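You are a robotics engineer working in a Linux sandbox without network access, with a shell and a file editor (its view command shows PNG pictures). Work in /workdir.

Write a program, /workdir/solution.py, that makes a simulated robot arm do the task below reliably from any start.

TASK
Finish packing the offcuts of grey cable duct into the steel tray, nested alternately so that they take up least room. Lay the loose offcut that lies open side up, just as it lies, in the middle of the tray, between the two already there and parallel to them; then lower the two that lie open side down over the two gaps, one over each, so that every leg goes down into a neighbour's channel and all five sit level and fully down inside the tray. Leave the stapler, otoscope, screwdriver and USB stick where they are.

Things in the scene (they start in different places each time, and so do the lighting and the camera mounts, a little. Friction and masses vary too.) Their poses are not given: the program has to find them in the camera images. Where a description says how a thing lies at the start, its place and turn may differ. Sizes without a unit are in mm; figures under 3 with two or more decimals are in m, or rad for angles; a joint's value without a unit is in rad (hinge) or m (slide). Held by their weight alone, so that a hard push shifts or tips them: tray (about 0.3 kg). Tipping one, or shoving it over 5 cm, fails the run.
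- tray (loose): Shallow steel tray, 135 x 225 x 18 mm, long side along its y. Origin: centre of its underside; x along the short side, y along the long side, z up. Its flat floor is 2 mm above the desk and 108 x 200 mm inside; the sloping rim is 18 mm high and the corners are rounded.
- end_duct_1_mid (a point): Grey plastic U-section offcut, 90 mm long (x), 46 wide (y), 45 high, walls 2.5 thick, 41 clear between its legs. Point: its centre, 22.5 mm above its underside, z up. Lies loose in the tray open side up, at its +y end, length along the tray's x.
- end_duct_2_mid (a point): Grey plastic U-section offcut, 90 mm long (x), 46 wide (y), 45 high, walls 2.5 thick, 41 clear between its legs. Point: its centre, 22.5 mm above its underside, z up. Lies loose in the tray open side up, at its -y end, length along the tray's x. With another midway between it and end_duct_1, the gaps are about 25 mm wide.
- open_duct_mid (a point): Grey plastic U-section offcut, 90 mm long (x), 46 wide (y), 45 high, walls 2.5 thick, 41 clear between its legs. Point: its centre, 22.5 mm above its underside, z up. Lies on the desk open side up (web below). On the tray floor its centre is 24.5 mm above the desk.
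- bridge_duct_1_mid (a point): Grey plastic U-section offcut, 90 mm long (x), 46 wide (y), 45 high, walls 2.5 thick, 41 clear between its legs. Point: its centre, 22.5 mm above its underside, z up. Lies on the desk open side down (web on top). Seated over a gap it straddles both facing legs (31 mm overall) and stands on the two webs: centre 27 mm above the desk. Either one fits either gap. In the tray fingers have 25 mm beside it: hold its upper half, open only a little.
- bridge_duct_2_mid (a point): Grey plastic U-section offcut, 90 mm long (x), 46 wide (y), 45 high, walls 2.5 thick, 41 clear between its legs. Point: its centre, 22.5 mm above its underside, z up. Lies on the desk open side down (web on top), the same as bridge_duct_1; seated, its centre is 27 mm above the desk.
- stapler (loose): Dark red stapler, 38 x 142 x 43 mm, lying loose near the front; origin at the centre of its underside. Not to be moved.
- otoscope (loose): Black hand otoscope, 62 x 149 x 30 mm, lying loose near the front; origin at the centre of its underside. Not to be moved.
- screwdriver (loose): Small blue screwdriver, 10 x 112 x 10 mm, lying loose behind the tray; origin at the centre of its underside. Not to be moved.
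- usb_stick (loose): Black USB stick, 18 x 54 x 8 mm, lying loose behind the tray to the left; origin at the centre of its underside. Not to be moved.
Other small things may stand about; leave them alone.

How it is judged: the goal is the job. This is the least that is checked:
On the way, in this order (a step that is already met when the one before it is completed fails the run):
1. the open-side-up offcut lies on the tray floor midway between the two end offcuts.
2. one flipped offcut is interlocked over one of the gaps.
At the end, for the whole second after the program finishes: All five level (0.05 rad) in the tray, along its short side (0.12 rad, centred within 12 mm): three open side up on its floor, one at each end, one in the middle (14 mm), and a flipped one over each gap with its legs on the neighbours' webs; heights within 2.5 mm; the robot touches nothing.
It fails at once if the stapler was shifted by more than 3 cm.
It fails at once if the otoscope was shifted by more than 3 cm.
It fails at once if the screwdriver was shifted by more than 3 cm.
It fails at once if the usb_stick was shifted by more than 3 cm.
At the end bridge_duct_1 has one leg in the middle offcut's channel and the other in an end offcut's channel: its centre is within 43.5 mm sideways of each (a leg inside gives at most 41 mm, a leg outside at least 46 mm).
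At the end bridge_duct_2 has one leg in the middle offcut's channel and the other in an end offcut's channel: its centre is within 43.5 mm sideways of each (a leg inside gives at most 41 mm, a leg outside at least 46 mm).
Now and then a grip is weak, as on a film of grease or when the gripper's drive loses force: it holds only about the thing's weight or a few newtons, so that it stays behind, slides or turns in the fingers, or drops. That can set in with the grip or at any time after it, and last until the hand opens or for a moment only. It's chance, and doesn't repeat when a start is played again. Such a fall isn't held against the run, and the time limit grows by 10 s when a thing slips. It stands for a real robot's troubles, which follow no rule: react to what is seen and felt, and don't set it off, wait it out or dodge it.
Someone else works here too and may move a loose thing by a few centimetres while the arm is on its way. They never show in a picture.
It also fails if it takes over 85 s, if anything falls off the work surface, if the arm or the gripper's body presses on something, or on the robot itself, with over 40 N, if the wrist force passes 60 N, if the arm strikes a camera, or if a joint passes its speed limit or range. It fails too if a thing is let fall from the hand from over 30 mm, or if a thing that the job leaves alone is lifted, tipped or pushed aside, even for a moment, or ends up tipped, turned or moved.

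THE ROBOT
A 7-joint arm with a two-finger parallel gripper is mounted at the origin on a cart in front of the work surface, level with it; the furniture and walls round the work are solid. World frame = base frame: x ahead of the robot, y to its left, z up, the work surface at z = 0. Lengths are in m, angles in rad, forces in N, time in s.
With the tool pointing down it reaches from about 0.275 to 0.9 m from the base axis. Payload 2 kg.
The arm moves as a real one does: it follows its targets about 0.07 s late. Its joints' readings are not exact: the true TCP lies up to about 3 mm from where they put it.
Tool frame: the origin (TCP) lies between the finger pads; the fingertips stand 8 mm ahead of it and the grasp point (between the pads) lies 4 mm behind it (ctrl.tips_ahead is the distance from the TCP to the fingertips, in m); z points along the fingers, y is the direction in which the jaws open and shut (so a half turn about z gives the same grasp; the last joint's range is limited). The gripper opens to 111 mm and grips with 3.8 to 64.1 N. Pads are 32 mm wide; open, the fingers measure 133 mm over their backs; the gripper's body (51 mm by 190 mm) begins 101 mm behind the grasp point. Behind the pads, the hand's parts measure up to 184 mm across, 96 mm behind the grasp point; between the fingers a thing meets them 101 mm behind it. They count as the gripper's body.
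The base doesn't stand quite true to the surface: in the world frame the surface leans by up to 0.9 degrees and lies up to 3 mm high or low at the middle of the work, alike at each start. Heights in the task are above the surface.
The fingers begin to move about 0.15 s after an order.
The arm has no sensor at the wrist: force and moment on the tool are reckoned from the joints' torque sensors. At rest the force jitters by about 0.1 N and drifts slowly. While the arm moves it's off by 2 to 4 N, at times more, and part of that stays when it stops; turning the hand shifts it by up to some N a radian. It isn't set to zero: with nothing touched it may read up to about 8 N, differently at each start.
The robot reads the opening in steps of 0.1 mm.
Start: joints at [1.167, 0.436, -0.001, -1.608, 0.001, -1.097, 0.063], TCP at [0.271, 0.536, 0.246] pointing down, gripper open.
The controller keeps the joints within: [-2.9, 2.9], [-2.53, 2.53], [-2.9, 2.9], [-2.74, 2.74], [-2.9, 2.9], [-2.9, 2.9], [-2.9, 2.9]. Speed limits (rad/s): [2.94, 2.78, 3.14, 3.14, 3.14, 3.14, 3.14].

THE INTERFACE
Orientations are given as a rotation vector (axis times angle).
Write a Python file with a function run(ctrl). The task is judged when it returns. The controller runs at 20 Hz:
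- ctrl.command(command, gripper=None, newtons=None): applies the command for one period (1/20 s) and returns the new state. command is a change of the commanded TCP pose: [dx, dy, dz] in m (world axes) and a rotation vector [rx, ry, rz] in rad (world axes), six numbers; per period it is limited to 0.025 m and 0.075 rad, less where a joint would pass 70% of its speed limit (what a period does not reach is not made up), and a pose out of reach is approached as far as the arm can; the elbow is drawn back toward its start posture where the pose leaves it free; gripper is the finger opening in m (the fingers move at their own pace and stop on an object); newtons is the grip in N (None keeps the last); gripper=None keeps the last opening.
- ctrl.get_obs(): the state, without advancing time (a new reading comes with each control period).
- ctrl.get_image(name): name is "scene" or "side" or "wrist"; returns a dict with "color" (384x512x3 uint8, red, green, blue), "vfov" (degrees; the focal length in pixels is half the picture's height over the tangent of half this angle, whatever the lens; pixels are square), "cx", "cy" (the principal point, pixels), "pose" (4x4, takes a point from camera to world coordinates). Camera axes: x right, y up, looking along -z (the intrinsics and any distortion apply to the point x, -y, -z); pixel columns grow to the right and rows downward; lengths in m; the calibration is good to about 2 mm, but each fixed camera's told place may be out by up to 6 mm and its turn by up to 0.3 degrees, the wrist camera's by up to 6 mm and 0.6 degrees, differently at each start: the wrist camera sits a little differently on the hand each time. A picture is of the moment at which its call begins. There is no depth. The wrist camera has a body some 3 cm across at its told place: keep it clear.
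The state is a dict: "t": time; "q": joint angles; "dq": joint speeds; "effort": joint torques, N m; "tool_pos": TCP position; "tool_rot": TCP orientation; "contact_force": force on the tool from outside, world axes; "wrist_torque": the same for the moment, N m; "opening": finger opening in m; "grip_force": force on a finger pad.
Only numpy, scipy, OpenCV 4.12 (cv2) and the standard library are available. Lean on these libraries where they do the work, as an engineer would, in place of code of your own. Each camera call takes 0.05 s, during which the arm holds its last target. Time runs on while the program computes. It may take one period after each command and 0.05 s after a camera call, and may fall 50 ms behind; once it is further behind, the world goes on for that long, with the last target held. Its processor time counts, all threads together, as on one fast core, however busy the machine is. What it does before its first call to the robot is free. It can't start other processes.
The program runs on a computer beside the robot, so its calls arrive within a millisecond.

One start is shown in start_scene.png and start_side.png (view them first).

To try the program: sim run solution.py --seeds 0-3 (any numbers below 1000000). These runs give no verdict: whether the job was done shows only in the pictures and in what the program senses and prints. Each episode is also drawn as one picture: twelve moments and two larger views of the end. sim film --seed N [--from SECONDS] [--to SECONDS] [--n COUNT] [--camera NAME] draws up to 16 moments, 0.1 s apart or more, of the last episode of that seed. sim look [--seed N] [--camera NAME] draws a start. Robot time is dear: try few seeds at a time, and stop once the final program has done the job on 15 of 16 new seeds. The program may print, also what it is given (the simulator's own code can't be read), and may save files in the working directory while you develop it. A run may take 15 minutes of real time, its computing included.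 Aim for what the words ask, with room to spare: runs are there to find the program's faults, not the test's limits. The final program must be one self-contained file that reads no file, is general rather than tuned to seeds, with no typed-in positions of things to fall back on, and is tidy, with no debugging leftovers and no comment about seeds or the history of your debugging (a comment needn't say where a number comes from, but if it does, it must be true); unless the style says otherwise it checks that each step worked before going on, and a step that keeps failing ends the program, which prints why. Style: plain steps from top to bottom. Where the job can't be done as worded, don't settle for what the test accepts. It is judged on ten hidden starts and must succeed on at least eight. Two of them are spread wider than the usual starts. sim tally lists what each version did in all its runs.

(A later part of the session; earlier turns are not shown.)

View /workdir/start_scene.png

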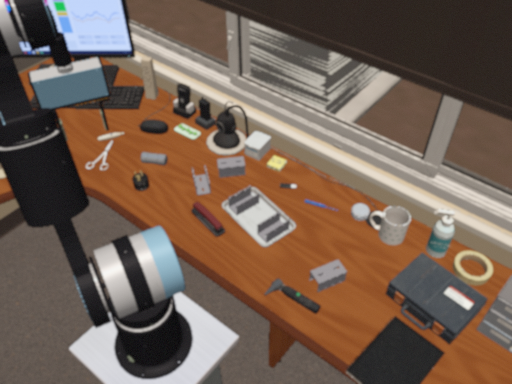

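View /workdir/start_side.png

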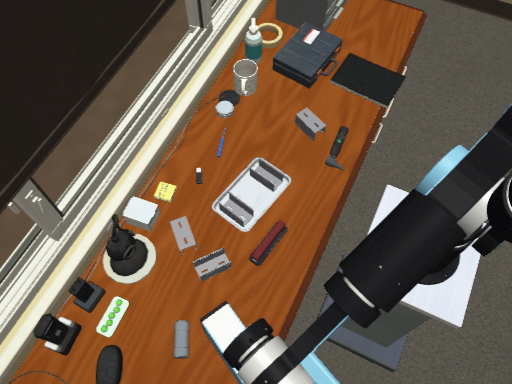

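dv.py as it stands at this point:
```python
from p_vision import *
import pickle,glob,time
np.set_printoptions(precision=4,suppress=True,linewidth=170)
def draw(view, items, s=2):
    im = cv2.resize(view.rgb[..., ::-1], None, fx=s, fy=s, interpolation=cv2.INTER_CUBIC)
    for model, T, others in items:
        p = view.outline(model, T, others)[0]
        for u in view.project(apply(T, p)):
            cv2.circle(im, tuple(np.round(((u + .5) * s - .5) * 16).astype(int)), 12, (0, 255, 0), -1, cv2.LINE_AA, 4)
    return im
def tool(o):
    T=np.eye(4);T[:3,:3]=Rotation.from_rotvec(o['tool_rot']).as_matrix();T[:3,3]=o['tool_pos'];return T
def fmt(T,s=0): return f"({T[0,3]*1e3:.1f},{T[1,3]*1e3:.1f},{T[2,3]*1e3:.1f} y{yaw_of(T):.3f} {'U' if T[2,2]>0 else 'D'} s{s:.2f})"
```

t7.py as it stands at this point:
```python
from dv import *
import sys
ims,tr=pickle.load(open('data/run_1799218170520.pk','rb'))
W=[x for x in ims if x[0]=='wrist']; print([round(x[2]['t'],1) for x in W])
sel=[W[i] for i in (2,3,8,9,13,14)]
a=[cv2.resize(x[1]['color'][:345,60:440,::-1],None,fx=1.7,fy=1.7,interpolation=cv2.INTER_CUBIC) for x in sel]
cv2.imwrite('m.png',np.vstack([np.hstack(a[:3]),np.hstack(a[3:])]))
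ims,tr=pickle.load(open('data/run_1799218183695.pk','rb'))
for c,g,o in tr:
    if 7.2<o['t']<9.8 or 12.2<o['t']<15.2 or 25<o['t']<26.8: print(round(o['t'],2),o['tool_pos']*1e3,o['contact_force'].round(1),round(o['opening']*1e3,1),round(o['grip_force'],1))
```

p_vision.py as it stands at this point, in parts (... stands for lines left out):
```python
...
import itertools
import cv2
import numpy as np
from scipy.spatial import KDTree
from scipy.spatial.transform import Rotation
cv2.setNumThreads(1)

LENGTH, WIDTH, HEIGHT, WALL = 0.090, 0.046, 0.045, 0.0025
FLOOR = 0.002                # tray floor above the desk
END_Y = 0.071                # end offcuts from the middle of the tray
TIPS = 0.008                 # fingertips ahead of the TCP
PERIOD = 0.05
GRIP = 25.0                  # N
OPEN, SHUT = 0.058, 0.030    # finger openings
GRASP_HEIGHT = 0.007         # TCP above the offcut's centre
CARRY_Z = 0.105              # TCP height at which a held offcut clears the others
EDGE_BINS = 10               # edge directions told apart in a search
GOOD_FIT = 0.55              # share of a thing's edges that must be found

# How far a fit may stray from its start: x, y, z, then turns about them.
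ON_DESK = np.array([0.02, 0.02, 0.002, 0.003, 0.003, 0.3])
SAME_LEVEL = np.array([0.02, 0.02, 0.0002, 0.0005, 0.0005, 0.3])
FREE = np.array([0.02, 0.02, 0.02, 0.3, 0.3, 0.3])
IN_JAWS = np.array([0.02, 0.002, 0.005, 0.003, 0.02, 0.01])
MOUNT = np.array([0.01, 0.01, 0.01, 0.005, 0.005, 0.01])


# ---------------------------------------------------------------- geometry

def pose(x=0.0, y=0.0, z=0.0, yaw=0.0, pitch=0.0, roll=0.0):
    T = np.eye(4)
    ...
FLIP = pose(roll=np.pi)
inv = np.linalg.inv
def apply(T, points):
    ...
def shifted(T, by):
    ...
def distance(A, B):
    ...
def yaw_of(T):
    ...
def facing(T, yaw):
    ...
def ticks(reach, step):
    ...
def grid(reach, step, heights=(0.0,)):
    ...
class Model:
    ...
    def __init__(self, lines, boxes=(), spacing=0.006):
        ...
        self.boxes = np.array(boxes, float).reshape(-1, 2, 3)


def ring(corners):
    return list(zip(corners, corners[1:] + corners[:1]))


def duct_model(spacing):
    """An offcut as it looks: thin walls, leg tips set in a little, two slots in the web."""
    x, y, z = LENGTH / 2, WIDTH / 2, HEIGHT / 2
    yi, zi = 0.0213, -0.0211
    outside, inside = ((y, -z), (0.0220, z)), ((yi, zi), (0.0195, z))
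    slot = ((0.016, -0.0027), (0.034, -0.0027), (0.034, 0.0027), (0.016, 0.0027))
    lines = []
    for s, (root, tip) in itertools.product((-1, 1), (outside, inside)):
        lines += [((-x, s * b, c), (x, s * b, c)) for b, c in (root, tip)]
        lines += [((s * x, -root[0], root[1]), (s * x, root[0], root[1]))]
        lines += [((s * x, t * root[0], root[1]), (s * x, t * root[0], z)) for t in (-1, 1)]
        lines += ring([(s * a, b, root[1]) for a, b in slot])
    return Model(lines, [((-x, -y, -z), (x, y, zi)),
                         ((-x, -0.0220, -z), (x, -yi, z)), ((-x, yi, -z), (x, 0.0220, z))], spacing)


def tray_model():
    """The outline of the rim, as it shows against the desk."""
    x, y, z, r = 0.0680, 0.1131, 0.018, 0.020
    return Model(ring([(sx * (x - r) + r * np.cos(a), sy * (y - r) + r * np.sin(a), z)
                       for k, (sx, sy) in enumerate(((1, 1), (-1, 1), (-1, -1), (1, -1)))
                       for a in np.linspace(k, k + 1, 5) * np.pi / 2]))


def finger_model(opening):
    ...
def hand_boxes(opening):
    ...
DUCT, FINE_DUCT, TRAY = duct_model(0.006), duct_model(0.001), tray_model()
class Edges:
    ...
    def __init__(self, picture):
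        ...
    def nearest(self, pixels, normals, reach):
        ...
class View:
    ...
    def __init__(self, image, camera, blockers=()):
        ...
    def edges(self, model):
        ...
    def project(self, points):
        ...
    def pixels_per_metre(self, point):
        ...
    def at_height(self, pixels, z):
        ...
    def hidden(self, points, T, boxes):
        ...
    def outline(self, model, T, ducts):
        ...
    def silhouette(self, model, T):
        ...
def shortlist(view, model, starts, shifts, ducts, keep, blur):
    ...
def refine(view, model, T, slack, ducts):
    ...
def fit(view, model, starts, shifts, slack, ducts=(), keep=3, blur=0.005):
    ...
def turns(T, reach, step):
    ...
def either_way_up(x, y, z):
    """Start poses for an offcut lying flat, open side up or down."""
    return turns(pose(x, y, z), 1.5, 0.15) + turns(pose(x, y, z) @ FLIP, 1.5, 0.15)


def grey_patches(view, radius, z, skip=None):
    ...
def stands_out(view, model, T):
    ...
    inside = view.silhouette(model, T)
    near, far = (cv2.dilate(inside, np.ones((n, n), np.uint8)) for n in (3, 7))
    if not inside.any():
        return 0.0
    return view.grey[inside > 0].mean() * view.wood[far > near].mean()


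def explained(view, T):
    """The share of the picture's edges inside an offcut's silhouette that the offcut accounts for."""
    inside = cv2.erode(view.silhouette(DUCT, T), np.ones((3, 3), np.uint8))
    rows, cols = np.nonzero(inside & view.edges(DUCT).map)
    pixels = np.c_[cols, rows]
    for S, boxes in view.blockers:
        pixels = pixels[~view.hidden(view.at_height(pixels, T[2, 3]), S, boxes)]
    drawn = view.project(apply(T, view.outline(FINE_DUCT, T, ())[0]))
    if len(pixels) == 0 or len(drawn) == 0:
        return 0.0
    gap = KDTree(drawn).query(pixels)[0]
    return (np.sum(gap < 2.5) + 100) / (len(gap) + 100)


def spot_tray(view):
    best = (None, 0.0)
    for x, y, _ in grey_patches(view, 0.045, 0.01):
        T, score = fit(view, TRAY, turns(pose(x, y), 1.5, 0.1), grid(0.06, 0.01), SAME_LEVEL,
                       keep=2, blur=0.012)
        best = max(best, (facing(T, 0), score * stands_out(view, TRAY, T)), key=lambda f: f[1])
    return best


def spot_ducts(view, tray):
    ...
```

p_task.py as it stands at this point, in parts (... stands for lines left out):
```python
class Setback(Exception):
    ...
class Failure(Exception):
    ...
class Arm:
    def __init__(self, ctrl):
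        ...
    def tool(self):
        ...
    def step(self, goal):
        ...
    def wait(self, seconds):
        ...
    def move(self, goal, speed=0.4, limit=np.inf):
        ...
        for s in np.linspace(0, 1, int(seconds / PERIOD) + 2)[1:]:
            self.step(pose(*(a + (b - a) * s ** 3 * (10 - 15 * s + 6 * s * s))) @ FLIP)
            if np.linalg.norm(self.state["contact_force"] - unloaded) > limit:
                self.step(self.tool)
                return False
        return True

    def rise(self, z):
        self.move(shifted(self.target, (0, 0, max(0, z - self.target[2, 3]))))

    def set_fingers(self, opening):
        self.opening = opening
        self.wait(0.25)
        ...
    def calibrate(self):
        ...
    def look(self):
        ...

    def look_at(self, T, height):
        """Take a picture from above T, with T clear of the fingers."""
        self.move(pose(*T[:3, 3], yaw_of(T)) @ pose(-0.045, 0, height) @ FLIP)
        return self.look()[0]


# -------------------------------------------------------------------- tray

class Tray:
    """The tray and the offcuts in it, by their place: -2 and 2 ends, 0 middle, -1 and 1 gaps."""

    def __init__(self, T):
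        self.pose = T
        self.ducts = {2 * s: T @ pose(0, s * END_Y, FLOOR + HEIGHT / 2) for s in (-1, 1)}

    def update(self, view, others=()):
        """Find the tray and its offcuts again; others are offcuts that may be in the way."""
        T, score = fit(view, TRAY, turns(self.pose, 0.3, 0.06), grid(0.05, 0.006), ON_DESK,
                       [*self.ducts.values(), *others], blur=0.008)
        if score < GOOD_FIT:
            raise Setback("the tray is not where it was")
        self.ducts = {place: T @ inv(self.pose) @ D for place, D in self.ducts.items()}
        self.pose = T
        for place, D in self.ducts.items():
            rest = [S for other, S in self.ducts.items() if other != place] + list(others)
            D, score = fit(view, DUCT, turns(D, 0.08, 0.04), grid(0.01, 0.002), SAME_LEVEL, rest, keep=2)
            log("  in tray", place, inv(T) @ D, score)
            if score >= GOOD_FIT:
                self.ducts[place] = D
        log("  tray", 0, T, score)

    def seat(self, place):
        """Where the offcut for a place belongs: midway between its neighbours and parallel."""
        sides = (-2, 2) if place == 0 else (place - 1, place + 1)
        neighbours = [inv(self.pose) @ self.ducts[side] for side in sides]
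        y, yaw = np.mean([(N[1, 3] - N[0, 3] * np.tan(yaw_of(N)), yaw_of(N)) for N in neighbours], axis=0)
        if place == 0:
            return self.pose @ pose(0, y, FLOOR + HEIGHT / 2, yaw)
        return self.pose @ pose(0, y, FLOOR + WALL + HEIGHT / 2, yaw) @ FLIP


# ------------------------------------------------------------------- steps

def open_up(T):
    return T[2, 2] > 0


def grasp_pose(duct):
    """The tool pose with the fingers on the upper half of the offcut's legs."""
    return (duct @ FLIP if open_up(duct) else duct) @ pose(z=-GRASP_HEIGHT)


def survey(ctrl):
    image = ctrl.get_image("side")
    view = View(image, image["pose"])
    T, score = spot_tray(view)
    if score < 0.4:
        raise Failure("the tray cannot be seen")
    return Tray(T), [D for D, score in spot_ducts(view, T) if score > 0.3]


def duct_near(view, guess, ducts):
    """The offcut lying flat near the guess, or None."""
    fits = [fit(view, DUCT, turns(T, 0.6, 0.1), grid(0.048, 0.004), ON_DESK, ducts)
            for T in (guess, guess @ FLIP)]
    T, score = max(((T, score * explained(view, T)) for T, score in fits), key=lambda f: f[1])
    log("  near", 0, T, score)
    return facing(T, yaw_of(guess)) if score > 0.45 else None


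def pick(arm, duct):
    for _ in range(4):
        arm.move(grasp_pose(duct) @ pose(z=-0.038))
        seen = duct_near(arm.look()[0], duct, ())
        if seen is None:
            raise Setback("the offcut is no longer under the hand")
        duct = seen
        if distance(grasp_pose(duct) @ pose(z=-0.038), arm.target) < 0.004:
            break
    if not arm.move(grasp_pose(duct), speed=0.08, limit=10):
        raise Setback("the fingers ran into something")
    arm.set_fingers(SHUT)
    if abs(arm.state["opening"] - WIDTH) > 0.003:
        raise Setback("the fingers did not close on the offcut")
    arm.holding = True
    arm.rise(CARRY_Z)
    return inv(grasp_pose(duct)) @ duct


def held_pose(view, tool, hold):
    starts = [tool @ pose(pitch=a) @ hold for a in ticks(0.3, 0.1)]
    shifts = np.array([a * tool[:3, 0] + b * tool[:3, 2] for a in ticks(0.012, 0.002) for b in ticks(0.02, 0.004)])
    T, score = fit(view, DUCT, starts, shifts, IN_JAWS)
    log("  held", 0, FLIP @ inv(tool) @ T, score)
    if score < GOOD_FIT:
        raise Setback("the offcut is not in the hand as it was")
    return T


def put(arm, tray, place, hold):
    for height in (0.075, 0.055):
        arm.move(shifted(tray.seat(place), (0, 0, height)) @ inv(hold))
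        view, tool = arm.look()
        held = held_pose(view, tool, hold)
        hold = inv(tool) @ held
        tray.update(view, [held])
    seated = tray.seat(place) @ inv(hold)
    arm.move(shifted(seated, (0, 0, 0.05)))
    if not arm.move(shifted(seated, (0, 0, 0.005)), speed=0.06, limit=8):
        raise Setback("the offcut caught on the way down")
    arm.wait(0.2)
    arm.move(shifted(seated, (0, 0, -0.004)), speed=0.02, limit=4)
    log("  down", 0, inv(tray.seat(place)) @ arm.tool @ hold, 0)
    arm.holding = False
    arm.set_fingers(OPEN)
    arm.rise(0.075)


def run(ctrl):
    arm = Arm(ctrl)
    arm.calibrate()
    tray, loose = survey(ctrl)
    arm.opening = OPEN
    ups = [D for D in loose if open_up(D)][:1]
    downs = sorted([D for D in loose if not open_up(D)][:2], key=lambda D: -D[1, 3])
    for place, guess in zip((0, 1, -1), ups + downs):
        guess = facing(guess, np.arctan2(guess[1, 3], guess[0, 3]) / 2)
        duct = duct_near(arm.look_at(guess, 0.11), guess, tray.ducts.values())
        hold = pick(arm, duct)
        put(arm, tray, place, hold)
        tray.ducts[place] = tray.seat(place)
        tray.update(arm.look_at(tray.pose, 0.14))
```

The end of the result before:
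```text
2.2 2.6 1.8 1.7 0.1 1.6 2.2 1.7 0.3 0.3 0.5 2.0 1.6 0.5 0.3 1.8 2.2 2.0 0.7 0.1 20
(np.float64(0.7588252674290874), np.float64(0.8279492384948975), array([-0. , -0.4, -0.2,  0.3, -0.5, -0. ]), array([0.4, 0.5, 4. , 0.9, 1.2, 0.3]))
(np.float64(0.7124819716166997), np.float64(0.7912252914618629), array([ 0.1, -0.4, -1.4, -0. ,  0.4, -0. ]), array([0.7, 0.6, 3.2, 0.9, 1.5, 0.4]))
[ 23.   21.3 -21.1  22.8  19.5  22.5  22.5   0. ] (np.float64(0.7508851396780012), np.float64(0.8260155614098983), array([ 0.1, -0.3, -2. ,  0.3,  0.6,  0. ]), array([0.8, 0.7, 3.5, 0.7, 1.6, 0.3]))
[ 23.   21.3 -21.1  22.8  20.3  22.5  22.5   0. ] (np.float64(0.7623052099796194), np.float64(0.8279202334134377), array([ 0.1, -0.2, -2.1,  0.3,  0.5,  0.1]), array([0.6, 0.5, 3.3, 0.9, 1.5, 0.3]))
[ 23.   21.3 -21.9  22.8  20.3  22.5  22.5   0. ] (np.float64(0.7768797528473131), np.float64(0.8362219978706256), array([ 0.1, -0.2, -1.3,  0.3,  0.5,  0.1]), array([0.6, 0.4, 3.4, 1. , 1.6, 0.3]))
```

```bash
cd /workdir; python3 - <<'E'
s=open('/workdir/p_vision.py').read()
a=s.index('def duct_model'); b=s.index('def tray_model')
s=s[:a]+'''def duct_model(spacing):
    """The outer and inner edges of the U section, and the two slots in its web."""
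    x, y, z = LENGTH / 2, WIDTH / 2, HEIGHT / 2
    slot = ((0.016, -0.0027), (0.034, -0.0027), (0.034, 0.0027), (0.016, 0.0027))
    lines = []
    for s, (side, web) in itertools.product((-1, 1), ((y, -z), (y - WALL, WALL - z))):
        lines += [((-x, s * side, h), (x, s * side, h)) for h in (web, z)]
        lines += [((s * x, b, web), (s * x, b, z)) for b in (-side, side)]
        lines += [((s * x, -side, web), (s * x, side, web))]
        lines += ring([(s * a, b, web) for a, b in slot])
    boxes = [((-x, -y, -z), (x, y, WALL - z)), ((-x, -y, -z), (x, WALL - y, z)),
             ((-x, y - WALL, -z), (x, y, z))]
    return Model(lines, boxes, spacing)


'''+s[b:]
s=s.replace("0.0680, 0.1131, 0.018","0.0682, 0.1134, 0.018")
a=s.index('def explained'); b=s.index('def spot_tray')
s=s[:a]+'''def explained(view, T, ducts):
    """The share of the edges inside an offcut's silhouette that it or the ducts account for."""
    inside = cv2.erode(view.silhouette(DUCT, T), np.ones((3, 3), np.uint8))
    rows, cols = np.nonzero(inside & view.edges(DUCT).map)
    pixels = np.c_[cols, rows]
    for S, boxes in view.blockers:
        pixels = pixels[~view.hidden(view.at_height(pixels, T[2, 3]), S, boxes)]
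    group = [T] + [D for D in ducts if distance(D, T) < LENGTH]
    drawn = np.vstack([view.project(apply(D, view.outline(FINE_DUCT, D, group)[0])) for D in group])
    if len(pixels) == 0 or len(drawn) == 0:
        return 0.0
    gap = KDTree(drawn).query(pixels)[0]
    return (np.sum(gap < 2.5) + 100) / (len(gap) + 100)


def best_duct(view, starts, shifts, slack, ducts, keep, blur=0.005):
    """Like fit, but the offcut must be none of the ducts and must explain what is seen of it."""
    best = (starts[0], 0.0)
    for T in shortlist(view, DUCT, starts, shifts, (), keep, blur):
        T, score = refine(view, DUCT, T, slack, ducts)
        if score > best[1] and all(distance(T, D) > 0.015 for D in ducts):
            best = max(best, (T, score * explained(view, T, ducts)), key=lambda f: f[1])
    return best


'''+s[b:]
s=s.replace("GRIP = 25.0 ","GRIP = 20.0 ")
s=s.replace("IN_JAWS = np.array([0.02, 0.002, 0.005, 0.003, 0.02, 0.01])","IN_JAWS = np.array([0.005, 0.002, 0.0005, 0.001, 0.001, 0.005])")
s=s.replace('''    return turns(pose(x, y, z), 1.5, 0.15) + turns(pose(x, y, z) @ FLIP, 1.5, 0.15)''','''    return turns(pose(x, y, z), 1.5, 0.19) + turns(pose(x, y, z) @ FLIP, 1.5, 0.19)''')
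open('/workdir/p_vision.py','w').write(s)
E
python3 - <<'E'
s=open('/workdir/p_task.py').read()
s=s.replace('''    def rise(self, z):''','''    def lower(self, bottom):
        """Go straight down, creeping near the height bottom; return whether something is met."""
        unloaded = self.state["contact_force"][2]
        for n in itertools.count(1):
            left = self.target[2, 3] - bottom
            if left < -0.007:
                return False
            speed = min(0.015 * n, np.clip(4 * (left - 0.002), 0.012, 0.045))
            self.step(shifted(self.target, (0, 0, -speed * PERIOD)))
            if self.state["contact_force"][2] - unloaded > 4.5:
                self.step(shifted(self.target, (0, 0, self.tool[2, 3] - self.target[2, 3])))
                return True

    def rise(self, z):''')
a=s.index('# -------------------------------------------------------------------- tray')
s=s[:a]+'''# -------------------------------------------------------------------- tray

class Tray:
    """The tray and the offcuts in it, by their place: -2 and 2 ends, 0 middle, -1 and 1 gaps."""

    def __init__(self, T):
        self.pose = T
        self.ducts = {2 * s: T @ pose(0, s * END_Y, FLOOR + HEIGHT / 2) for s in (-1, 1)}

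    def update(self, view, others=()):
        """Find the tray and its offcuts again, with other offcuts in the way; say if it is seen."""
        T, score = fit(view, TRAY, turns(self.pose, 0.3, 0.06), grid(0.05, 0.006), ON_DESK,
                       [*self.ducts.values(), *others], blur=0.008)
        log("  tray", 0, T, score)
        if score < GOOD_FIT:
            return False
        self.ducts = {place: T @ inv(self.pose) @ D for place, D in self.ducts.items()}
        self.pose = T
        for place, D in self.ducts.items():
            rest = [S for other, S in self.ducts.items() if other != place] + list(others)
            D, score = fit(view, DUCT, turns(D, 0.08, 0.04), grid(0.01, 0.002), SAME_LEVEL, rest)
            log("    in tray", place, inv(T) @ D, score)
            if score >= GOOD_FIT:
                self.ducts[place] = D
        return True

    def neighbours(self, place):
        return [self.ducts[side] for side in ((-2, 2) if place == 0 else (place - 1, place + 1))]

    def seat(self, place):
        """Where the offcut for a place belongs: midway between its neighbours and parallel."""
        sides = [inv(self.pose) @ D for D in self.neighbours(place)]
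        y, yaw = np.mean([(S[1, 3] - S[0, 3] * np.tan(yaw_of(S)), yaw_of(S)) for S in sides], axis=0)
        if place == 0:
            return self.pose @ pose(0, y, FLOOR + HEIGHT / 2, yaw)
        return self.pose @ pose(0, y, FLOOR + WALL + HEIGHT / 2, yaw) @ FLIP

    def is_seated(self, duct, place):
        off = inv(self.seat(place)) @ facing(duct, yaw_of(self.pose))
        x, y, z = np.abs(off[:3, 3])
        return (x < 0.008 and y < (0.003 if place == 0 else 0.0065) and z < 0.008
                and abs(yaw_of(off)) < (0.04 if place == 0 else 0.08) and off[2, 2] > np.cos(0.1))


# ------------------------------------------------------------------- steps

def open_up(T):
    return T[2, 2] > 0


def handy(duct):
    """The offcut's pose with its x pointing away from the robot, which suits the wrist's range."""
    return facing(duct, np.arctan2(duct[1, 3], duct[0, 3]) / 2)


def grasp_pose(duct):
    """The tool pose with the fingers on the upper half of the offcut's legs."""
    return (duct @ FLIP if open_up(duct) else duct) @ pose(z=-GRASP_HEIGHT)


def survey(ctrl):
    """The tray, and the likely loose offcuts with their scores, from the side camera."""
    image = ctrl.get_image("side")
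    view = View(image, image["pose"])
    T, score = spot_tray(view)
    if score < 0.4:
        raise Failure("the tray cannot be seen")
    return Tray(T), [(D, score) for D, score in spot_ducts(view, T) if score > 0.15]


def duct_near(view, guess, ducts):
    """The offcut that lies within a few centimetres of the guess, either way up, or None."""
    T, score = max((best_duct(view, turns(T, 0.6, 0.1), grid(0.048, 0.004), ON_DESK, ducts, keep=3)
                    for T in (guess, guess @ FLIP)), key=lambda f: f[1])
    log("  near", 0, T, score)
    return facing(T, yaw_of(guess)) if score > 0.5 else None


def fallen_duct(view, guess, ducts):
    """The offcut that has come down near the guess, at any slant, or None."""
    x, y, _ = guess[:3, 3]
    shifts = grid(0.08, 0.007, (0.028, 0.06))
    pixels = np.clip(view.project(shifts + (x, y, 0)), 0, view.size - 1).astype(int)
    solid = cv2.blur(view.grey.astype(np.float32), (21, 21)) > 0.75
    shifts = shifts[solid[pixels[:, 1], pixels[:, 0]]]
    if len(shifts) == 0:
        return None
    starts = [pose(x, y, 0, yaw_of(guess) + yaw, pitch, roll) for yaw in ticks(0.6, 0.2)
              for pitch in ticks(0.4, 0.4) for roll in np.arange(16) * np.pi / 8]
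    T, score = best_duct(view, starts, shifts, FREE, ducts, keep=40, blur=0.006)
    T, score = max((T, score), best_duct(view, turns(T, 0.06, 0.06), grid(0.004, 0.002), FREE, ducts, keep=3), key=lambda f: f[1])
    log("  fallen", 0, T, score)
    return handy(T) if score > 0.4 else None


def next_loose(arm, tray, loose, up):
    """Visit the likely offcuts until one proves to lie the wanted way up."""
    while loose:
        loose.sort(key=lambda f: f[1] - 0.3 * (open_up(f[0]) != up))
        guess, score = loose.pop()
        if score < 0:
            break
        guess = handy(guess)
        duct = duct_near(arm.look_at(guess, 0.11), guess, list(tray.ducts.values()))
        if duct is not None and open_up(duct) == up:
            return duct
        if duct is not None:
            loose.append((duct, 0.29))
    raise Failure("no loose offcut found")


def pick(arm, tray, duct):
    """Grasp and lift the offcut; return its pose in the tool frame."""
    for _ in range(4):
        arm.move(grasp_pose(duct) @ pose(z=-0.038))
        seen = duct_near(arm.look()[0], duct, list(tray.ducts.values()))
        if seen is None:
            raise Setback("the offcut is no longer under the hand")
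        moved, duct = distance(seen, duct), seen
        if moved < 0.005:
            break
    if not arm.move(grasp_pose(duct), speed=0.07, limit=8):
        raise Setback("the fingers ran into something")
    arm.set_fingers(SHUT)
    if abs(arm.state["opening"] - WIDTH) > 0.003:
        raise Setback("the fingers did not close on the offcut")
    arm.holding = True
    arm.rise(CARRY_Z)
    return inv(grasp_pose(duct)) @ duct


def held_pose(view, tool, hold):
    """Where the held offcut is now; it can only have slid along the pads."""
    T, score = refine(view, DUCT, tool @ hold, IN_JAWS, ())
    slides = np.array([tool[:3, :3] @ (a, 0, b) for a in ticks(0.014, 0.002) for b in np.arange(1, 8) * 0.003])
    slid, slid_score = fit(view, DUCT, [tool @ hold], slides, IN_JAWS)
    log("  held", 0, FLIP @ inv(tool) @ T, score)
    log("  slid", 0, FLIP @ inv(tool) @ slid, slid_score)
    if slid_score > max(score + 0.15, GOOD_FIT):
        return slid
    return T if score >= GOOD_FIT else tool @ hold


def put(arm, tray, place, hold):
    """Carry the held offcut over its place, lower it until it rests, and let go."""
    for _ in range(5):
        arm.move(shifted(tray.seat(place), (0, 0, 0.072)) @ inv(hold))
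        view, tool = arm.look()
        hold[:3, 3] = (inv(tool) @ held_pose(view, tool, hold))[:3, 3]
        if not tray.update(view, [tool @ hold]):
            tray.update(arm.look_at(tray.pose, 0.2), [arm.tool @ hold])
            continue
        seated = tray.seat(place) @ inv(hold)
        if distance(shifted(seated, (0, 0, 0.072)), tool) > 0.012:
            continue
        arm.move(shifted(seated, (0, 0, 0.053)))
        if not arm.lower(seated[2, 3]):
            raise Setback("nothing was felt at the bottom of the tray")
        log("  down", 0, inv(tray.seat(place)) @ arm.tool @ hold, 0)
        if arm.tool[2, 3] < seated[2, 3] + 0.025:
            return
    raise Failure("the offcut will not go down into its place")


def let_go(arm):
    arm.holding = False
    arm.set_fingers(OPEN)
    arm.move(arm.target @ pose(z=-0.035))


def find_again(arm, tray, guess, places, loose):
    """Look for the offcut that has left the hand: first in the free places, then round the guess."""
    known = [D for D, score in loose if score > 0.28]
    if distance(guess, tray.pose) < 0.17:
        view = arm.look_at(tray.pose, 0.14)
        if not tray.update(view, [guess]):
            raise Failure("the tray cannot be seen")
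        for place in places:
            T, score = best_duct(view, turns(tray.seat(place), 0.1, 0.05), grid(0.012, 0.002), SAME_LEVEL, list(tray.ducts.values()), keep=3)
            log("  check", place, inv(tray.pose) @ T, score)
            if score > 0.45:
                return T
    known += tray.ducts.values()
    for height in (0.16, 0.24):
        guess[2, 3] = HEIGHT / 2
        view = arm.look_at(guess, height)
        duct = duct_near(view, guess, known)
        if duct is None:
            duct = fallen_duct(view, guess, known)
        if duct is not None:
            return duct
    raise Failure("the offcut cannot be found again")


def pack(arm, tray, loose, up):
    """Bring one loose offcut into the tray: the open one to the middle, a flipped one over a gap."""
    places = [0] if up else [gap for gap in (-1, 1) if gap not in tray.ducts]
    duct = next_loose(arm, tray, loose, up)
    for _ in range(4):
        place = min(places, key=lambda p: distance(tray.seat(p), duct))
        try:
            put(arm, tray, place, pick(arm, tray, duct))
        except Setback as why:
            print(f"{arm.state['t']:.1f} s: {why}")
        guess = arm.tool @ pose(z=GRASP_HEIGHT, roll=np.pi if up else 0)
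        let_go(arm)
        duct = find_again(arm, tray, guess, places, loose)
        for place in places:
            if tray.is_seated(duct, place):
                tray.ducts[place] = facing(duct, yaw_of(tray.pose))
                return
        if (duct[2, 2] if up else -duct[2, 2]) < 0.7:
            raise Failure("the offcut has toppled")
    raise Failure("the offcut keeps missing its place")


def run(ctrl):
    arm = Arm(ctrl)
    try:
        arm.calibrate()
        tray, loose = survey(ctrl)
        arm.opening = OPEN
        pack(arm, tray, loose, up=True)
        pack(arm, tray, loose, up=False)
        pack(arm, tray, loose, up=False)
        print("done")
    except Failure as why:
        print(f"stopped: {why}")
'''
open('/workdir/p_task.py','w').write(s)
E
cat p_vision.py p_task.py p_dev.py > dev.py; sim run dev.py --seeds 2-5 > out.txt; grep -v "in tray" out.txt
```

```text
seed 2: ran (37.36 s, 2.11 s of it while the program computed)
  peaks (forces smoothed over 0.04 s; joint_speed as a share of its limit): {'wrist_N': 21.46, 'joint_speed': 0.37}; upsets: ['open_duct was moved 19 mm at 3.2 s']
  printed:
    4.4  near 0 (562.8,198.4,23.7) ypr 1.651 0.000 -0.000 U s0.91
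    5.4  near 0 (563.0,198.1,23.9) ypr 1.647 0.000 0.001 U s0.78
    10.3  held 0 (-0.0,0.0,-7.0) ypr -0.001 -0.000 0.000 U s0.85
    10.3  slid 0 (-0.4,0.3,-9.7) ypr -0.000 0.000 -0.000 U s0.84
    10.3  tray 0 (549.4,-12.0,0.6) ypr -0.169 -0.000 -0.000 U s0.99
    12.4  down 0 (0.1,0.0,1.9) ypr 0.000 -0.000 -0.000 U s0.00
    14.4  tray 0 (549.5,-11.6,1.0) ypr -0.168 -0.000 0.000 U s0.99
    14.5  check 0 (-0.1,0.8,24.5) ypr -0.018 0.000 0.000 U s0.68
    16.5  near 0 (544.3,370.5,24.0) ypr 0.762 -0.000 0.000 D s0.96
    17.6  near 0 (544.8,370.0,23.6) ypr 0.761 -0.000 0.000 D s0.91
    21.6  held 0 (0.5,-0.3,-7.0) ypr 0.000 0.000 0.000 D s0.65
    21.6  slid 0 (-0.3,-0.0,-13.0) ypr -0.001 0.000 -0.000 D s0.60
    21.6  tray 0 (549.6,-12.2,0.7) ypr -0.169 -0.001 0.000 U s0.99
    23.7  down 0 (0.3,-0.1,-2.5) ypr -0.000 0.001 -0.000 U s0.00
    25.7  tray 0 (549.5,-11.7,1.0) ypr -0.168 -0.001 0.000 U s0.99
    25.8  check -1 (-2.8,-45.1,27.0) ypr -0.012 -0.000 0.000 D s0.24
    25.8  check 1 (-0.1,37.2,27.0) ypr -0.012 0.000 0.000 D s0.75
    27.3  near 0 (491.4,-233.5,26.3) ypr -0.337 0.000 -0.000 D s0.95
    28.4  near 0 (491.0,-234.2,26.6) ypr -0.337 -0.000 -0.000 D s0.91
    31.9  held 0 (0.1,-0.3,-6.9) ypr -0.000 0.000 0.000 D s0.65
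    31.9  slid 0 (-0.3,-0.2,-10.0) ypr -0.001 0.000 -0.000 D s0.63
    31.9  tray 0 (549.0,-12.2,0.8) ypr -0.169 -0.001 0.000 U s0.99
    34.0  down 0 (0.3,-0.1,-2.5) ypr -0.000 0.001 -0.000 U s0.00
    36.0  tray 0 (549.5,-11.7,1.0) ypr -0.169 -0.001 0.000 U s0.99
    36.1  check -1 (-0.2,-34.5,27.0) ypr -0.003 -0.000 0.000 D s0.48
    done
    data/run_1799218539937.pk
seed 3: ran (38.41 s, 2.36 s of it while the program computed)
  peaks (forces smoothed over 0.04 s; joint_speed as a share of its limit): {'wrist_N': 28.19, 'joint_speed': 0.59}; upsets: ['open_duct was moved 25 mm at 3.4 s']
  printed:
    5.4  near 0 (422.8,240.7,24.1) ypr -1.161 0.000 0.003 U s0.87
    6.4  near 0 (422.8,240.4,23.4) ypr -1.162 -0.000 0.005 U s0.80
    10.5  held 0 (0.5,0.1,-7.1) ypr -0.002 0.000 0.000 U s0.88
    10.5  slid 0 (-0.1,0.0,-12.6) ypr -0.002 -0.000 0.000 U s0.72
    10.5  tray 0 (526.2,-42.7,0.8) ypr 0.047 -0.000 -0.000 U s0.99
    13.2 s: nothing was felt at the bottom of the tray
    15.2  tray 0 (526.5,-41.8,1.1) ypr 0.048 -0.000 0.000 U s0.99
    15.3  check 0 (-1.3,0.0,24.5) ypr -0.005 -0.000 0.000 U s0.83
    17.1  near 0 (361.0,-261.9,26.5) ypr 0.029 -0.000 0.000 D s0.94
    18.2  near 0 (361.2,-262.6,26.8) ypr 0.029 -0.000 0.000 D s0.92
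    21.9  held 0 (0.2,-0.5,-7.1) ypr 0.001 0.000 0.000 D s0.59
    21.9  slid 0 (-0.1,-0.3,-10.0) ypr 0.000 0.000 0.000 D s0.62
    21.9  tray 0 (526.1,-42.5,1.0) ypr 0.048 -0.001 0.000 U s0.99
    23.6  down 0 (-0.2,-0.1,-6.3) ypr -0.000 -0.001 0.000 U s0.00
    25.7  tray 0 (526.5,-41.8,1.1) ypr 0.048 -0.001 0.000 U s0.99
    25.7  check -1 (-0.9,-34.7,27.0) ypr 0.001 -0.000 0.000 D s0.74
    27.8  near 0 (516.4,368.4,24.3) ypr 1.126 -0.000 0.000 D s0.95
    28.8  near 0 (517.3,368.1,24.0) ypr 1.125 -0.000 0.000 D s0.90
    33.0  held 0 (0.2,-0.2,-7.1) ypr 0.000 0.000 -0.000 D s0.61
    33.0  slid 0 (-0.2,-0.2,-10.0) ypr -0.001 -0.000 -0.000 D s0.64
    33.0  tray 0 (526.8,-42.3,0.5) ypr 0.047 -0.001 0.000 U s0.99
    35.0  down 0 (0.3,-0.0,-3.3) ypr -0.000 0.001 -0.000 U s0.00
    37.1  tray 0 (526.6,-41.8,1.2) ypr 0.048 -0.001 0.000 U s0.99
    37.1  check 1 (-0.1,36.9,27.0) ypr -0.012 -0.000 0.000 D s0.71
    done
    data/run_1799218560390.pk
seed 4: ran (43.62 s, 4.42 s of it while the program computed)
  peaks (forces smoothed over 0.04 s; joint_speed as a share of its limit): {'wrist_N': 32.16, 'joint_speed': 0.4}
  printed:
    3.7  near 0 (540.6,254.8,23.7) ypr -0.079 -0.000 0.001 U s0.69
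    4.8  near 0 (541.0,254.1,23.4) ypr -0.067 -0.000 0.003 U s0.82
    8.5  held 0 (0.6,0.1,-6.8) ypr -0.001 -0.000 0.000 U s0.89
    8.5  slid 0 (0.4,0.2,-9.4) ypr -0.000 -0.000 0.000 U s0.79
    8.5  tray 0 (463.4,9.5,0.2) ypr 0.084 -0.000 -0.000 U s0.99
    10.7  down 0 (0.2,0.1,1.4) ypr 0.000 -0.000 0.000 U s0.00
    12.7  tray 0 (463.6,10.2,0.6) ypr 0.084 -0.000 0.000 U s0.99
    12.8  check 0 (-0.5,0.3,24.5) ypr 0.013 -0.000 0.000 U s0.80
    14.6  near 0 (492.3,370.3,23.8) ypr 0.967 -0.000 0.000 D s0.96
    15.7  near 0 (493.1,369.9,23.5) ypr 0.966 -0.000 0.000 D s0.91
    19.7  held 0 (0.3,-0.0,-7.0) ypr 0.000 0.000 -0.000 D s0.65
    19.7  slid 0 (-0.1,-0.2,-10.0) ypr -0.001 0.000 -0.000 D s0.63
    19.7  tray 0 (463.8,9.7,0.1) ypr 0.084 -0.000 0.000 U s0.99
    21.7  down 0 (0.3,-0.1,-2.8) ypr 0.000 0.001 0.000 U s0.00
    23.8  tray 0 (463.6,10.2,0.6) ypr 0.084 -0.000 0.000 U s0.99
    23.8  check -1 (9.6,-44.9,27.0) ypr -0.019 -0.000 -0.000 D s0.21
    23.9  check 1 (-0.0,36.5,27.0) ypr 0.016 -0.000 0.000 D s0.77
    25.7  near 0 (580.7,-282.4,26.3) ypr -0.332 -0.000 0.000 D s0.95
    26.8  near 0 (580.3,-283.3,26.5) ypr -0.332 -0.000 0.000 D s0.93
    30.5  held 0 (0.1,-0.2,-7.0) ypr -0.001 0.000 -0.000 D s0.65
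    30.5  slid 0 (-0.2,-0.1,-10.0) ypr -0.001 -0.000 -0.000 D s0.62
    30.5  tray 0 (463.2,9.4,0.5) ypr 0.084 -0.000 0.000 U s0.99
    32.7  down 0 (0.4,-0.0,-1.3) ypr -0.000 0.001 -0.000 U s0.00
    34.7  tray 0 (463.5,10.2,0.6) ypr 0.084 -0.000 0.000 U s0.99
    34.8  check -1 (-0.1,-35.3,27.0) ypr 0.016 0.000 0.000 D s0.42
    35.7  near 0 (466.5,-26.7,22.5) ypr -0.503 -0.001 0.000 D s0.00
    37.1  fallen 0 (477.9,-1.2,31.8) ypr 0.076 -0.178 -1.402 D s0.38
    38.2  near 0 (466.5,-26.7,22.5) ypr -0.503 -0.001 0.000 D s0.00
    39.1  fallen 0 (464.8,45.9,44.6) ypr 0.065 -0.242 0.043 D s0.63
    40.5  near 0 (467.6,70.6,44.0) ypr 0.071 -0.242 0.043 D s0.34
    40.5 s: the offcut is no longer under the hand
    42.2  tray 0 (463.6,10.2,0.6) ypr 0.084 -0.000 0.001 U s0.99
    42.3  check -1 (-0.1,-35.1,27.0) ypr 0.017 0.000 0.000 D s0.58
    done
    data/run_1799218559226.pk
seed 5: ran (37.38 s, 2.38 s of it while the program computed)
  peaks (forces smoothed over 0.04 s; joint_speed as a share of its limit): {'wrist_N': 33.12, 'joint_speed': 0.39}
  printed:
    5.8  near 0 (477.8,-170.3,25.3) ypr 0.300 0.000 0.001 U s0.85
    6.9  near 0 (478.0,-170.9,25.6) ypr 0.298 0.000 0.002 U s0.80
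    10.5  held 0 (0.1,-0.1,-6.8) ypr -0.000 -0.000 0.000 U s0.91
    10.5  slid 0 (-0.1,-0.0,-9.3) ypr 0.001 -0.000 -0.000 U s0.82
    10.5  tray 0 (456.5,73.5,-0.3) ypr -0.083 -0.000 -0.000 U s0.98
    12.6  down 0 (0.2,0.1,2.0) ypr -0.000 -0.000 0.000 U s0.00
    14.6  tray 0 (456.6,74.1,0.1) ypr -0.082 -0.000 -0.000 U s0.99
    14.7  check 0 (-0.5,1.1,24.6) ypr -0.012 -0.000 0.000 U s0.80
    16.4  near 0 (544.0,345.3,24.1) ypr 0.934 -0.000 0.000 D s0.95
    17.4  near 0 (544.7,344.9,23.8) ypr 0.934 -0.000 0.000 D s0.90
    21.2  held 0 (-0.1,-0.3,-7.0) ypr -0.001 0.000 -0.000 D s0.64
    21.2  slid 0 (-0.4,-0.2,-10.0) ypr -0.001 0.000 -0.000 D s0.65
    21.2  tray 0 (456.9,73.5,-0.4) ypr -0.082 -0.001 -0.000 U s0.99
    23.3  down 0 (0.3,-0.1,-2.9) ypr 0.000 0.001 0.000 U s0.00
    25.3  tray 0 (456.6,74.1,0.2) ypr -0.082 -0.001 -0.000 U s0.99
    25.4  check -1 (9.2,-42.7,27.0) ypr -0.008 -0.000 0.000 D s0.20
    25.5  check 1 (0.2,36.9,27.0) ypr -0.009 -0.000 0.000 D s0.75
    27.1  near 0 (600.1,217.8,24.3) ypr -0.467 -0.000 0.000 D s0.96
    28.1  near 0 (600.1,216.8,24.5) ypr -0.467 -0.000 0.000 D s0.91
    31.8  held 0 (-0.1,-0.3,-7.0) ypr -0.002 0.000 -0.000 D s0.72
    31.8  slid 0 (-0.4,-0.2,-10.0) ypr -0.001 0.000 -0.000 D s0.67
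    31.8  tray 0 (456.2,73.3,-0.2) ypr -0.084 -0.001 -0.000 U s0.99
    33.9  down 0 (0.3,-0.1,-2.1) ypr 0.000 0.001 -0.000 U s0.00
    36.0  tray 0 (456.6,74.0,0.2) ypr -0.082 -0.001 -0.000 U s0.99
    36.0  check -1 (0.0,-34.5,27.0) ypr -0.012 -0.000 -0.000 D s0.54
    done
    data/run_1799218544850.pk
seed 2 drawn, picture: /workdir/pics/film_11_2.png
seed 3 drawn, picture: /workdir/pics/film_11_3.png
seed 4 drawn, picture: /workdir/pics/film_11_4.png
seed 5 drawn, picture: /workdir/pics/film_11_5.png
4 run
```

```bash
cd /workdir; cat > t7.py <<'E'
from dv import *
ims,tr=pickle.load(open('data/run_1799218560390.pk','rb'))
for c,g,o in tr:
    if 10.5<o['t']<13.6 or 22.9<o['t']<23.9: print(round(o['t'],2),round(c[2]*1e3,2),(o['tool_pos']*1e3).round(1),o['contact_force'].round(1),round(o['opening']*1e3,1),round(o['grip_force'],1))
print()
ims,tr=pickle.load(open('data/run_1799218544850.pk','rb'))
f=np.array([o['contact_force'] for c,g,o in tr])
for i in np.nonzero(np.linalg.norm(f-np.median(f,0),axis=1)>9)[0]: print(round(tr[i][2]['t'],2),f[i].round(1),tr[i][2]['tool_pos'][2],tr[i][2]['opening'])
a=[]
for n,t in (('1799218559226',34.7),('1799218544850',36),('1799218560390',37.1),('1799218539937',36)):
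    ims,tr=pickle.load(open(f'data/run_{n}.pk','rb'))
    x=min(ims,key=lambda x:abs(x[2]['t']-t)); a.append(cv2.resize(x[1]['color'][20:230,50:420,::-1],None,fx=2.5,fy=2.5,interpolation=cv2.INTER_CUBIC))
cv2.imwrite('m.png',np.vstack([np.hstack(a[:2]),np.hstack(a[2:])]))
E
python3 t7.py
```

View /workdir/m.png

```text
10.58 -0.29 [527.  -49.1 103.9] [ 1.4 -1.2 -1.3] 45.9 20.0
10.63 -1.59 [526.8 -49.  103.7] [ 1.3 -1.3 -1. ] 45.9 20.0
10.68 -3.12 [526.9 -49.1 103. ] [ 1.  -1.7 -1. ] 45.9 20.0
10.73 -4.09 [527.9 -48.8 101.1] [ 2.1 -2.1 -0.4] 45.9 20.0
10.78 -4.09 [528.2 -47.7  97.6] [ 2.  -2.  -0.2] 45.9 20.0
10.83 -3.12 [527.5 -46.   93. ] [ 1.4 -1.3 -0.3] 45.9 20.0
10.88 -1.59 [526.2 -44.2  88.4] [ 1.7 -1.3 -0.8] 45.9 20.0
10.93 -0.29 [525.  -42.9  85. ] [ 1.5 -0.9 -0.9] 45.9 20.0
10.98 -0.75 [524.4 -42.2  83.5] [ 1.7 -0.8 -1.1] 45.9 20.0
11.03 -1.5 [524.5 -42.3  83.1] [ 1.7 -1.1 -0.6] 45.9 20.0
11.08 -2.25 [525.2 -42.7  83. ] [ 1.9 -1.  -0.4] 45.9 20.0
11.13 -2.25 [526.1 -43.2  82.2] [ 2.  -1.2  0. ] 45.9 20.0
11.18 -2.25 [526.8 -43.5  80.7] [ 2.1 -1.   0. ] 45.9 20.0
11.23 -2.25 [526.9 -43.6  78.4] [ 1.7 -1.7 -0.3] 45.9 20.0
11.28 -2.25 [526.6 -43.6  75.7] [ 1.6 -1.6 -1.3] 45.9 20.0
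11.33 -2.25 [526.2 -43.5  73. ] [ 1.8 -1.3 -1.5] 45.9 20.0
11.38 -2.25 [525.9 -43.4  70.4] [ 1.6 -1.3 -1. ] 45.9 20.0
11.43 -2.25 [525.8 -43.4  67.9] [ 1.4 -1.3 -1.5] 45.9 20.0
11.48 -2.25 [525.8 -43.4  65.7] [ 0.9 -1.2 -1.8] 45.9 20.0
11.53 -2.25 [525.8 -43.3  63.5] [ 1.1 -1.2 -1.4] 45.9 20.0
11.58 -2.25 [525.9 -43.3  61.3] [ 1.1 -1.2 -1.2] 45.9 20.0
11.63 -2.25 [525.9 -43.3  59.2] [ 1.1 -1.1 -0.9] 45.9 20.0
11.68 -2.25 [525.9 -43.3  57. ] [ 1.2 -1.2 -1.4] 45.9 20.0
11.73 -2.25 [525.9 -43.3  54.7] [ 1.1 -1.4 -1.4] 45.9 20.0
11.78 -2.25 [525.9 -43.3  52.5] [ 1.  -1.6 -1.1] 45.9 20.0
11.83 -2.25 [525.9 -43.3  50.2] [ 1.1 -1.6 -1.3] 45.9 20.0
11.88 -2.25 [525.9 -43.3  48. ] [ 1.5 -1.4 -1.3] 45.9 20.0
11.93 -2.1 [525.9 -43.3  45.7] [ 2.  -0.8 -1.3] 45.9 20.0
11.98 -1.68 [525.8 -43.3  43.5] [ 2.1 -1.1 -1.4] 45.9 20.0
12.03 -1.34 [525.7 -43.3  41.6] [ 1.6 -1.  -1.4] 45.9 20.0
12.08 -1.08 [525.6 -43.3  40. ] [ 1.7 -1.3 -1.4] 45.9 20.0
12.13 -0.86 [525.6 -43.3  38.8] [ 1.9 -1.1 -1.6] 45.9 20.0
12.18 -0.69 [525.6 -43.3  38. ] [ 1.9 -1.2 -1.3] 45.9 20.0
12.23 -0.6 [525.6 -43.3  37.4] [ 1.9 -1.4 -1.3] 45.9 20.0
12.28 -0.6 [525.6 -43.3  36.9] [ 2.1 -1.3 -1.2] 45.9 20.0
12.33 -0.6 [525.6 -43.3  36.5] [ 2.1 -1.4 -1.3] 45.9 20.0
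12.38 -0.6 [525.6 -43.3  36. ] [ 2.  -1.4 -0.9] 45.9 20.0
12.43 -0.6 [525.5 -43.3  35.4] [ 1.9 -1.4 -1. ] 45.9 20.0
12.48 -0.6 [525.4 -43.3  34.7] [ 1.8 -1.3 -1.3] 45.9 20.0
12.53 -0.6 [525.3 -43.3  34.1] [ 1.5 -0.5  2.4] 45.9 20.0
12.58 -0.6 [525.5 -43.3  33.5] [ 1.6 -0.4  2.2] 45.9 20.0
12.63 -0.6 [525.7 -43.3  33. ] [ 1.6 -0.5  2. ] 45.9 20.0
12.68 -0.6 [525.8 -43.3  32.4] [ 1.5 -0.8  2.1] 45.9 20.0
12.73 -0.6 [525.9 -43.3  31.8] [ 1.4 -0.9  2.1] 45.9 20.0
12.78 -0.6 [526.  -43.3  31.2] [ 1.3 -0.7  2.3] 45.9 20.0
12.83 -0.6 [526.  -43.3  30.6] [ 1.3 -0.7  2.5] 45.9 20.0
12.88 -0.6 [526.  -43.3  29.9] [ 1.3 -0.4  2.3] 45.9 20.0
12.93 -0.6 [526.  -43.3  29.3] [ 1.5 -0.4  2.2] 45.9 20.0
12.98 -0.6 [526.  -43.3  28.7] [ 1.7 -0.6  2. ] 45.9 20.0
13.03 -0.6 [525.9 -43.3  28.1] [ 1.5 -0.5  2. ] 45.9 20.0
13.08 -0.6 [525.9 -43.3  27.5] [ 1.4 -0.4  2. ] 45.9 20.0
13.13 -0.6 [525.9 -43.3  26.8] [ 1.4 -0.6  2.2] 45.9 20.0
13.18 -0.6 [525.9 -43.3  26.2] [ 1.4 -0.5  2.2] 45.9 20.0
13.23 0.0 [525.9 -43.3  26. ] [-3.2  2.9 28.3] 45.9 20.0
13.28 0.0 [525.9 -43.3  26. ] [-1.2 -0.  10.4] 45.9 20.0
13.33 0.0 [526.  -43.3  26. ] [-0.3  0.6  9.6] 45.9 20.0
13.38 0.0 [526.1 -43.3  25.8] [ 2.1 -1.1 -0. ] 51.9 0.0
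13.43 0.0 [526.  -43.3  25.6] [ 2.1 -1.  -0.4] 55.9 0.0
13.48 0.0 [525.8 -43.3  25.3] [ 1.8 -1.  -0.2] 57.2 0.0
13.53 0.0 [525.6 -43.3  25.2] [ 1.8 -0.8 -0.4] 57.7 0.0
13.58 0.0 [525.6 -43.4  25.2] [ 1.6 -0.8 -0.5] 58.0 0.0
22.91 -2.25 [527.5 -78.5  66.2] [ 2.5 -0.8  0. ] 45.9 20.0
22.96 -2.25 [527.6 -78.5  64.1] [ 2.9 -1.   0.2] 45.9 20.0
23.01 -2.25 [527.6 -78.5  61.9] [ 3.1 -1.4 -0.1] 45.9 20.0
23.06 -2.25 [527.7 -78.5  59.7] [ 3.5 -1.1  0. ] 45.9 20.0
23.11 -2.25 [527.7 -78.5  57.5] [ 2.8 -1.2 -0.1] 45.9 20.0
23.16 -2.25 [527.7 -78.5  55.2] [ 2.8 -0.8 -0.3] 45.9 20.0
23.21 -2.25 [527.7 -78.5  53. ] [ 3.1 -0.6 -0.1] 45.9 20.0
23.26 -2.25 [527.7 -78.5  50.7] [ 3.2 -0.6  0. ] 45.9 20.0
23.31 -2.1 [527.7 -78.5  48.5] [ 3.4 -0.8 -0.3] 45.9 20.0
23.36 -1.68 [527.6 -78.5  46.3] [ 3.4 -1.3 -0.1] 45.9 20.0
23.41 -1.34 [527.5 -78.5  44.3] [ 2.9 -1.5 -0.9] 45.9 20.0
23.46 -1.08 [527.4 -78.5  42.8] [ 3.1 -1.3 -0.8] 45.9 20.0
23.51 -0.86 [527.4 -78.5  41.6] [ 2.8 -1.   0.5] 45.9 20.0
23.56 -0.69 [527.4 -78.5  41.4] [-1.8  3.6 35.4] 45.9 20.0
23.61 1.51 [527.4 -78.5  41.4] [-1.3  2.3 28.3] 45.9 20.0
23.66 0.0 [527.4 -78.5  41.5] [ 1.4 -0.5  6.7] 45.9 20.0
23.71 0.0 [527.4 -78.5  41.5] [ 2.2 -1.2  2.9] 45.9 20.0
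23.76 0.0 [527.4 -78.5  41.5] [ 2.1 -0.9  3.3] 45.9 20.0
23.81 0.0 [527.6 -78.5  41.5] [ 2.6 -1.1  0.2] 51.9 0.0
23.86 0.0 [527.7 -78.5  41.4] [ 2.6 -0.9  0.1] 55.9 0.0

12.53 [ 1.8 -5.  20.7] 0.03308745865011575 0.045871999999999996
12.58 [-0.5 -1.1 33.2] 0.03304463559595341 0.045871999999999996
23.24 [-1.9 -2.2 35.2] 0.03652075484458896 0.045871999999999996
23.29 [-1.7 -1.3 35.1] 0.036509127540509834 0.045871999999999996
33.88 [ 2.5 -1.6 31.4] 0.0360017908656091 0.045871999999999996
33.92 [ 1.  -1.9 29.9] 0.03599556014235083 0.045871999999999996
```

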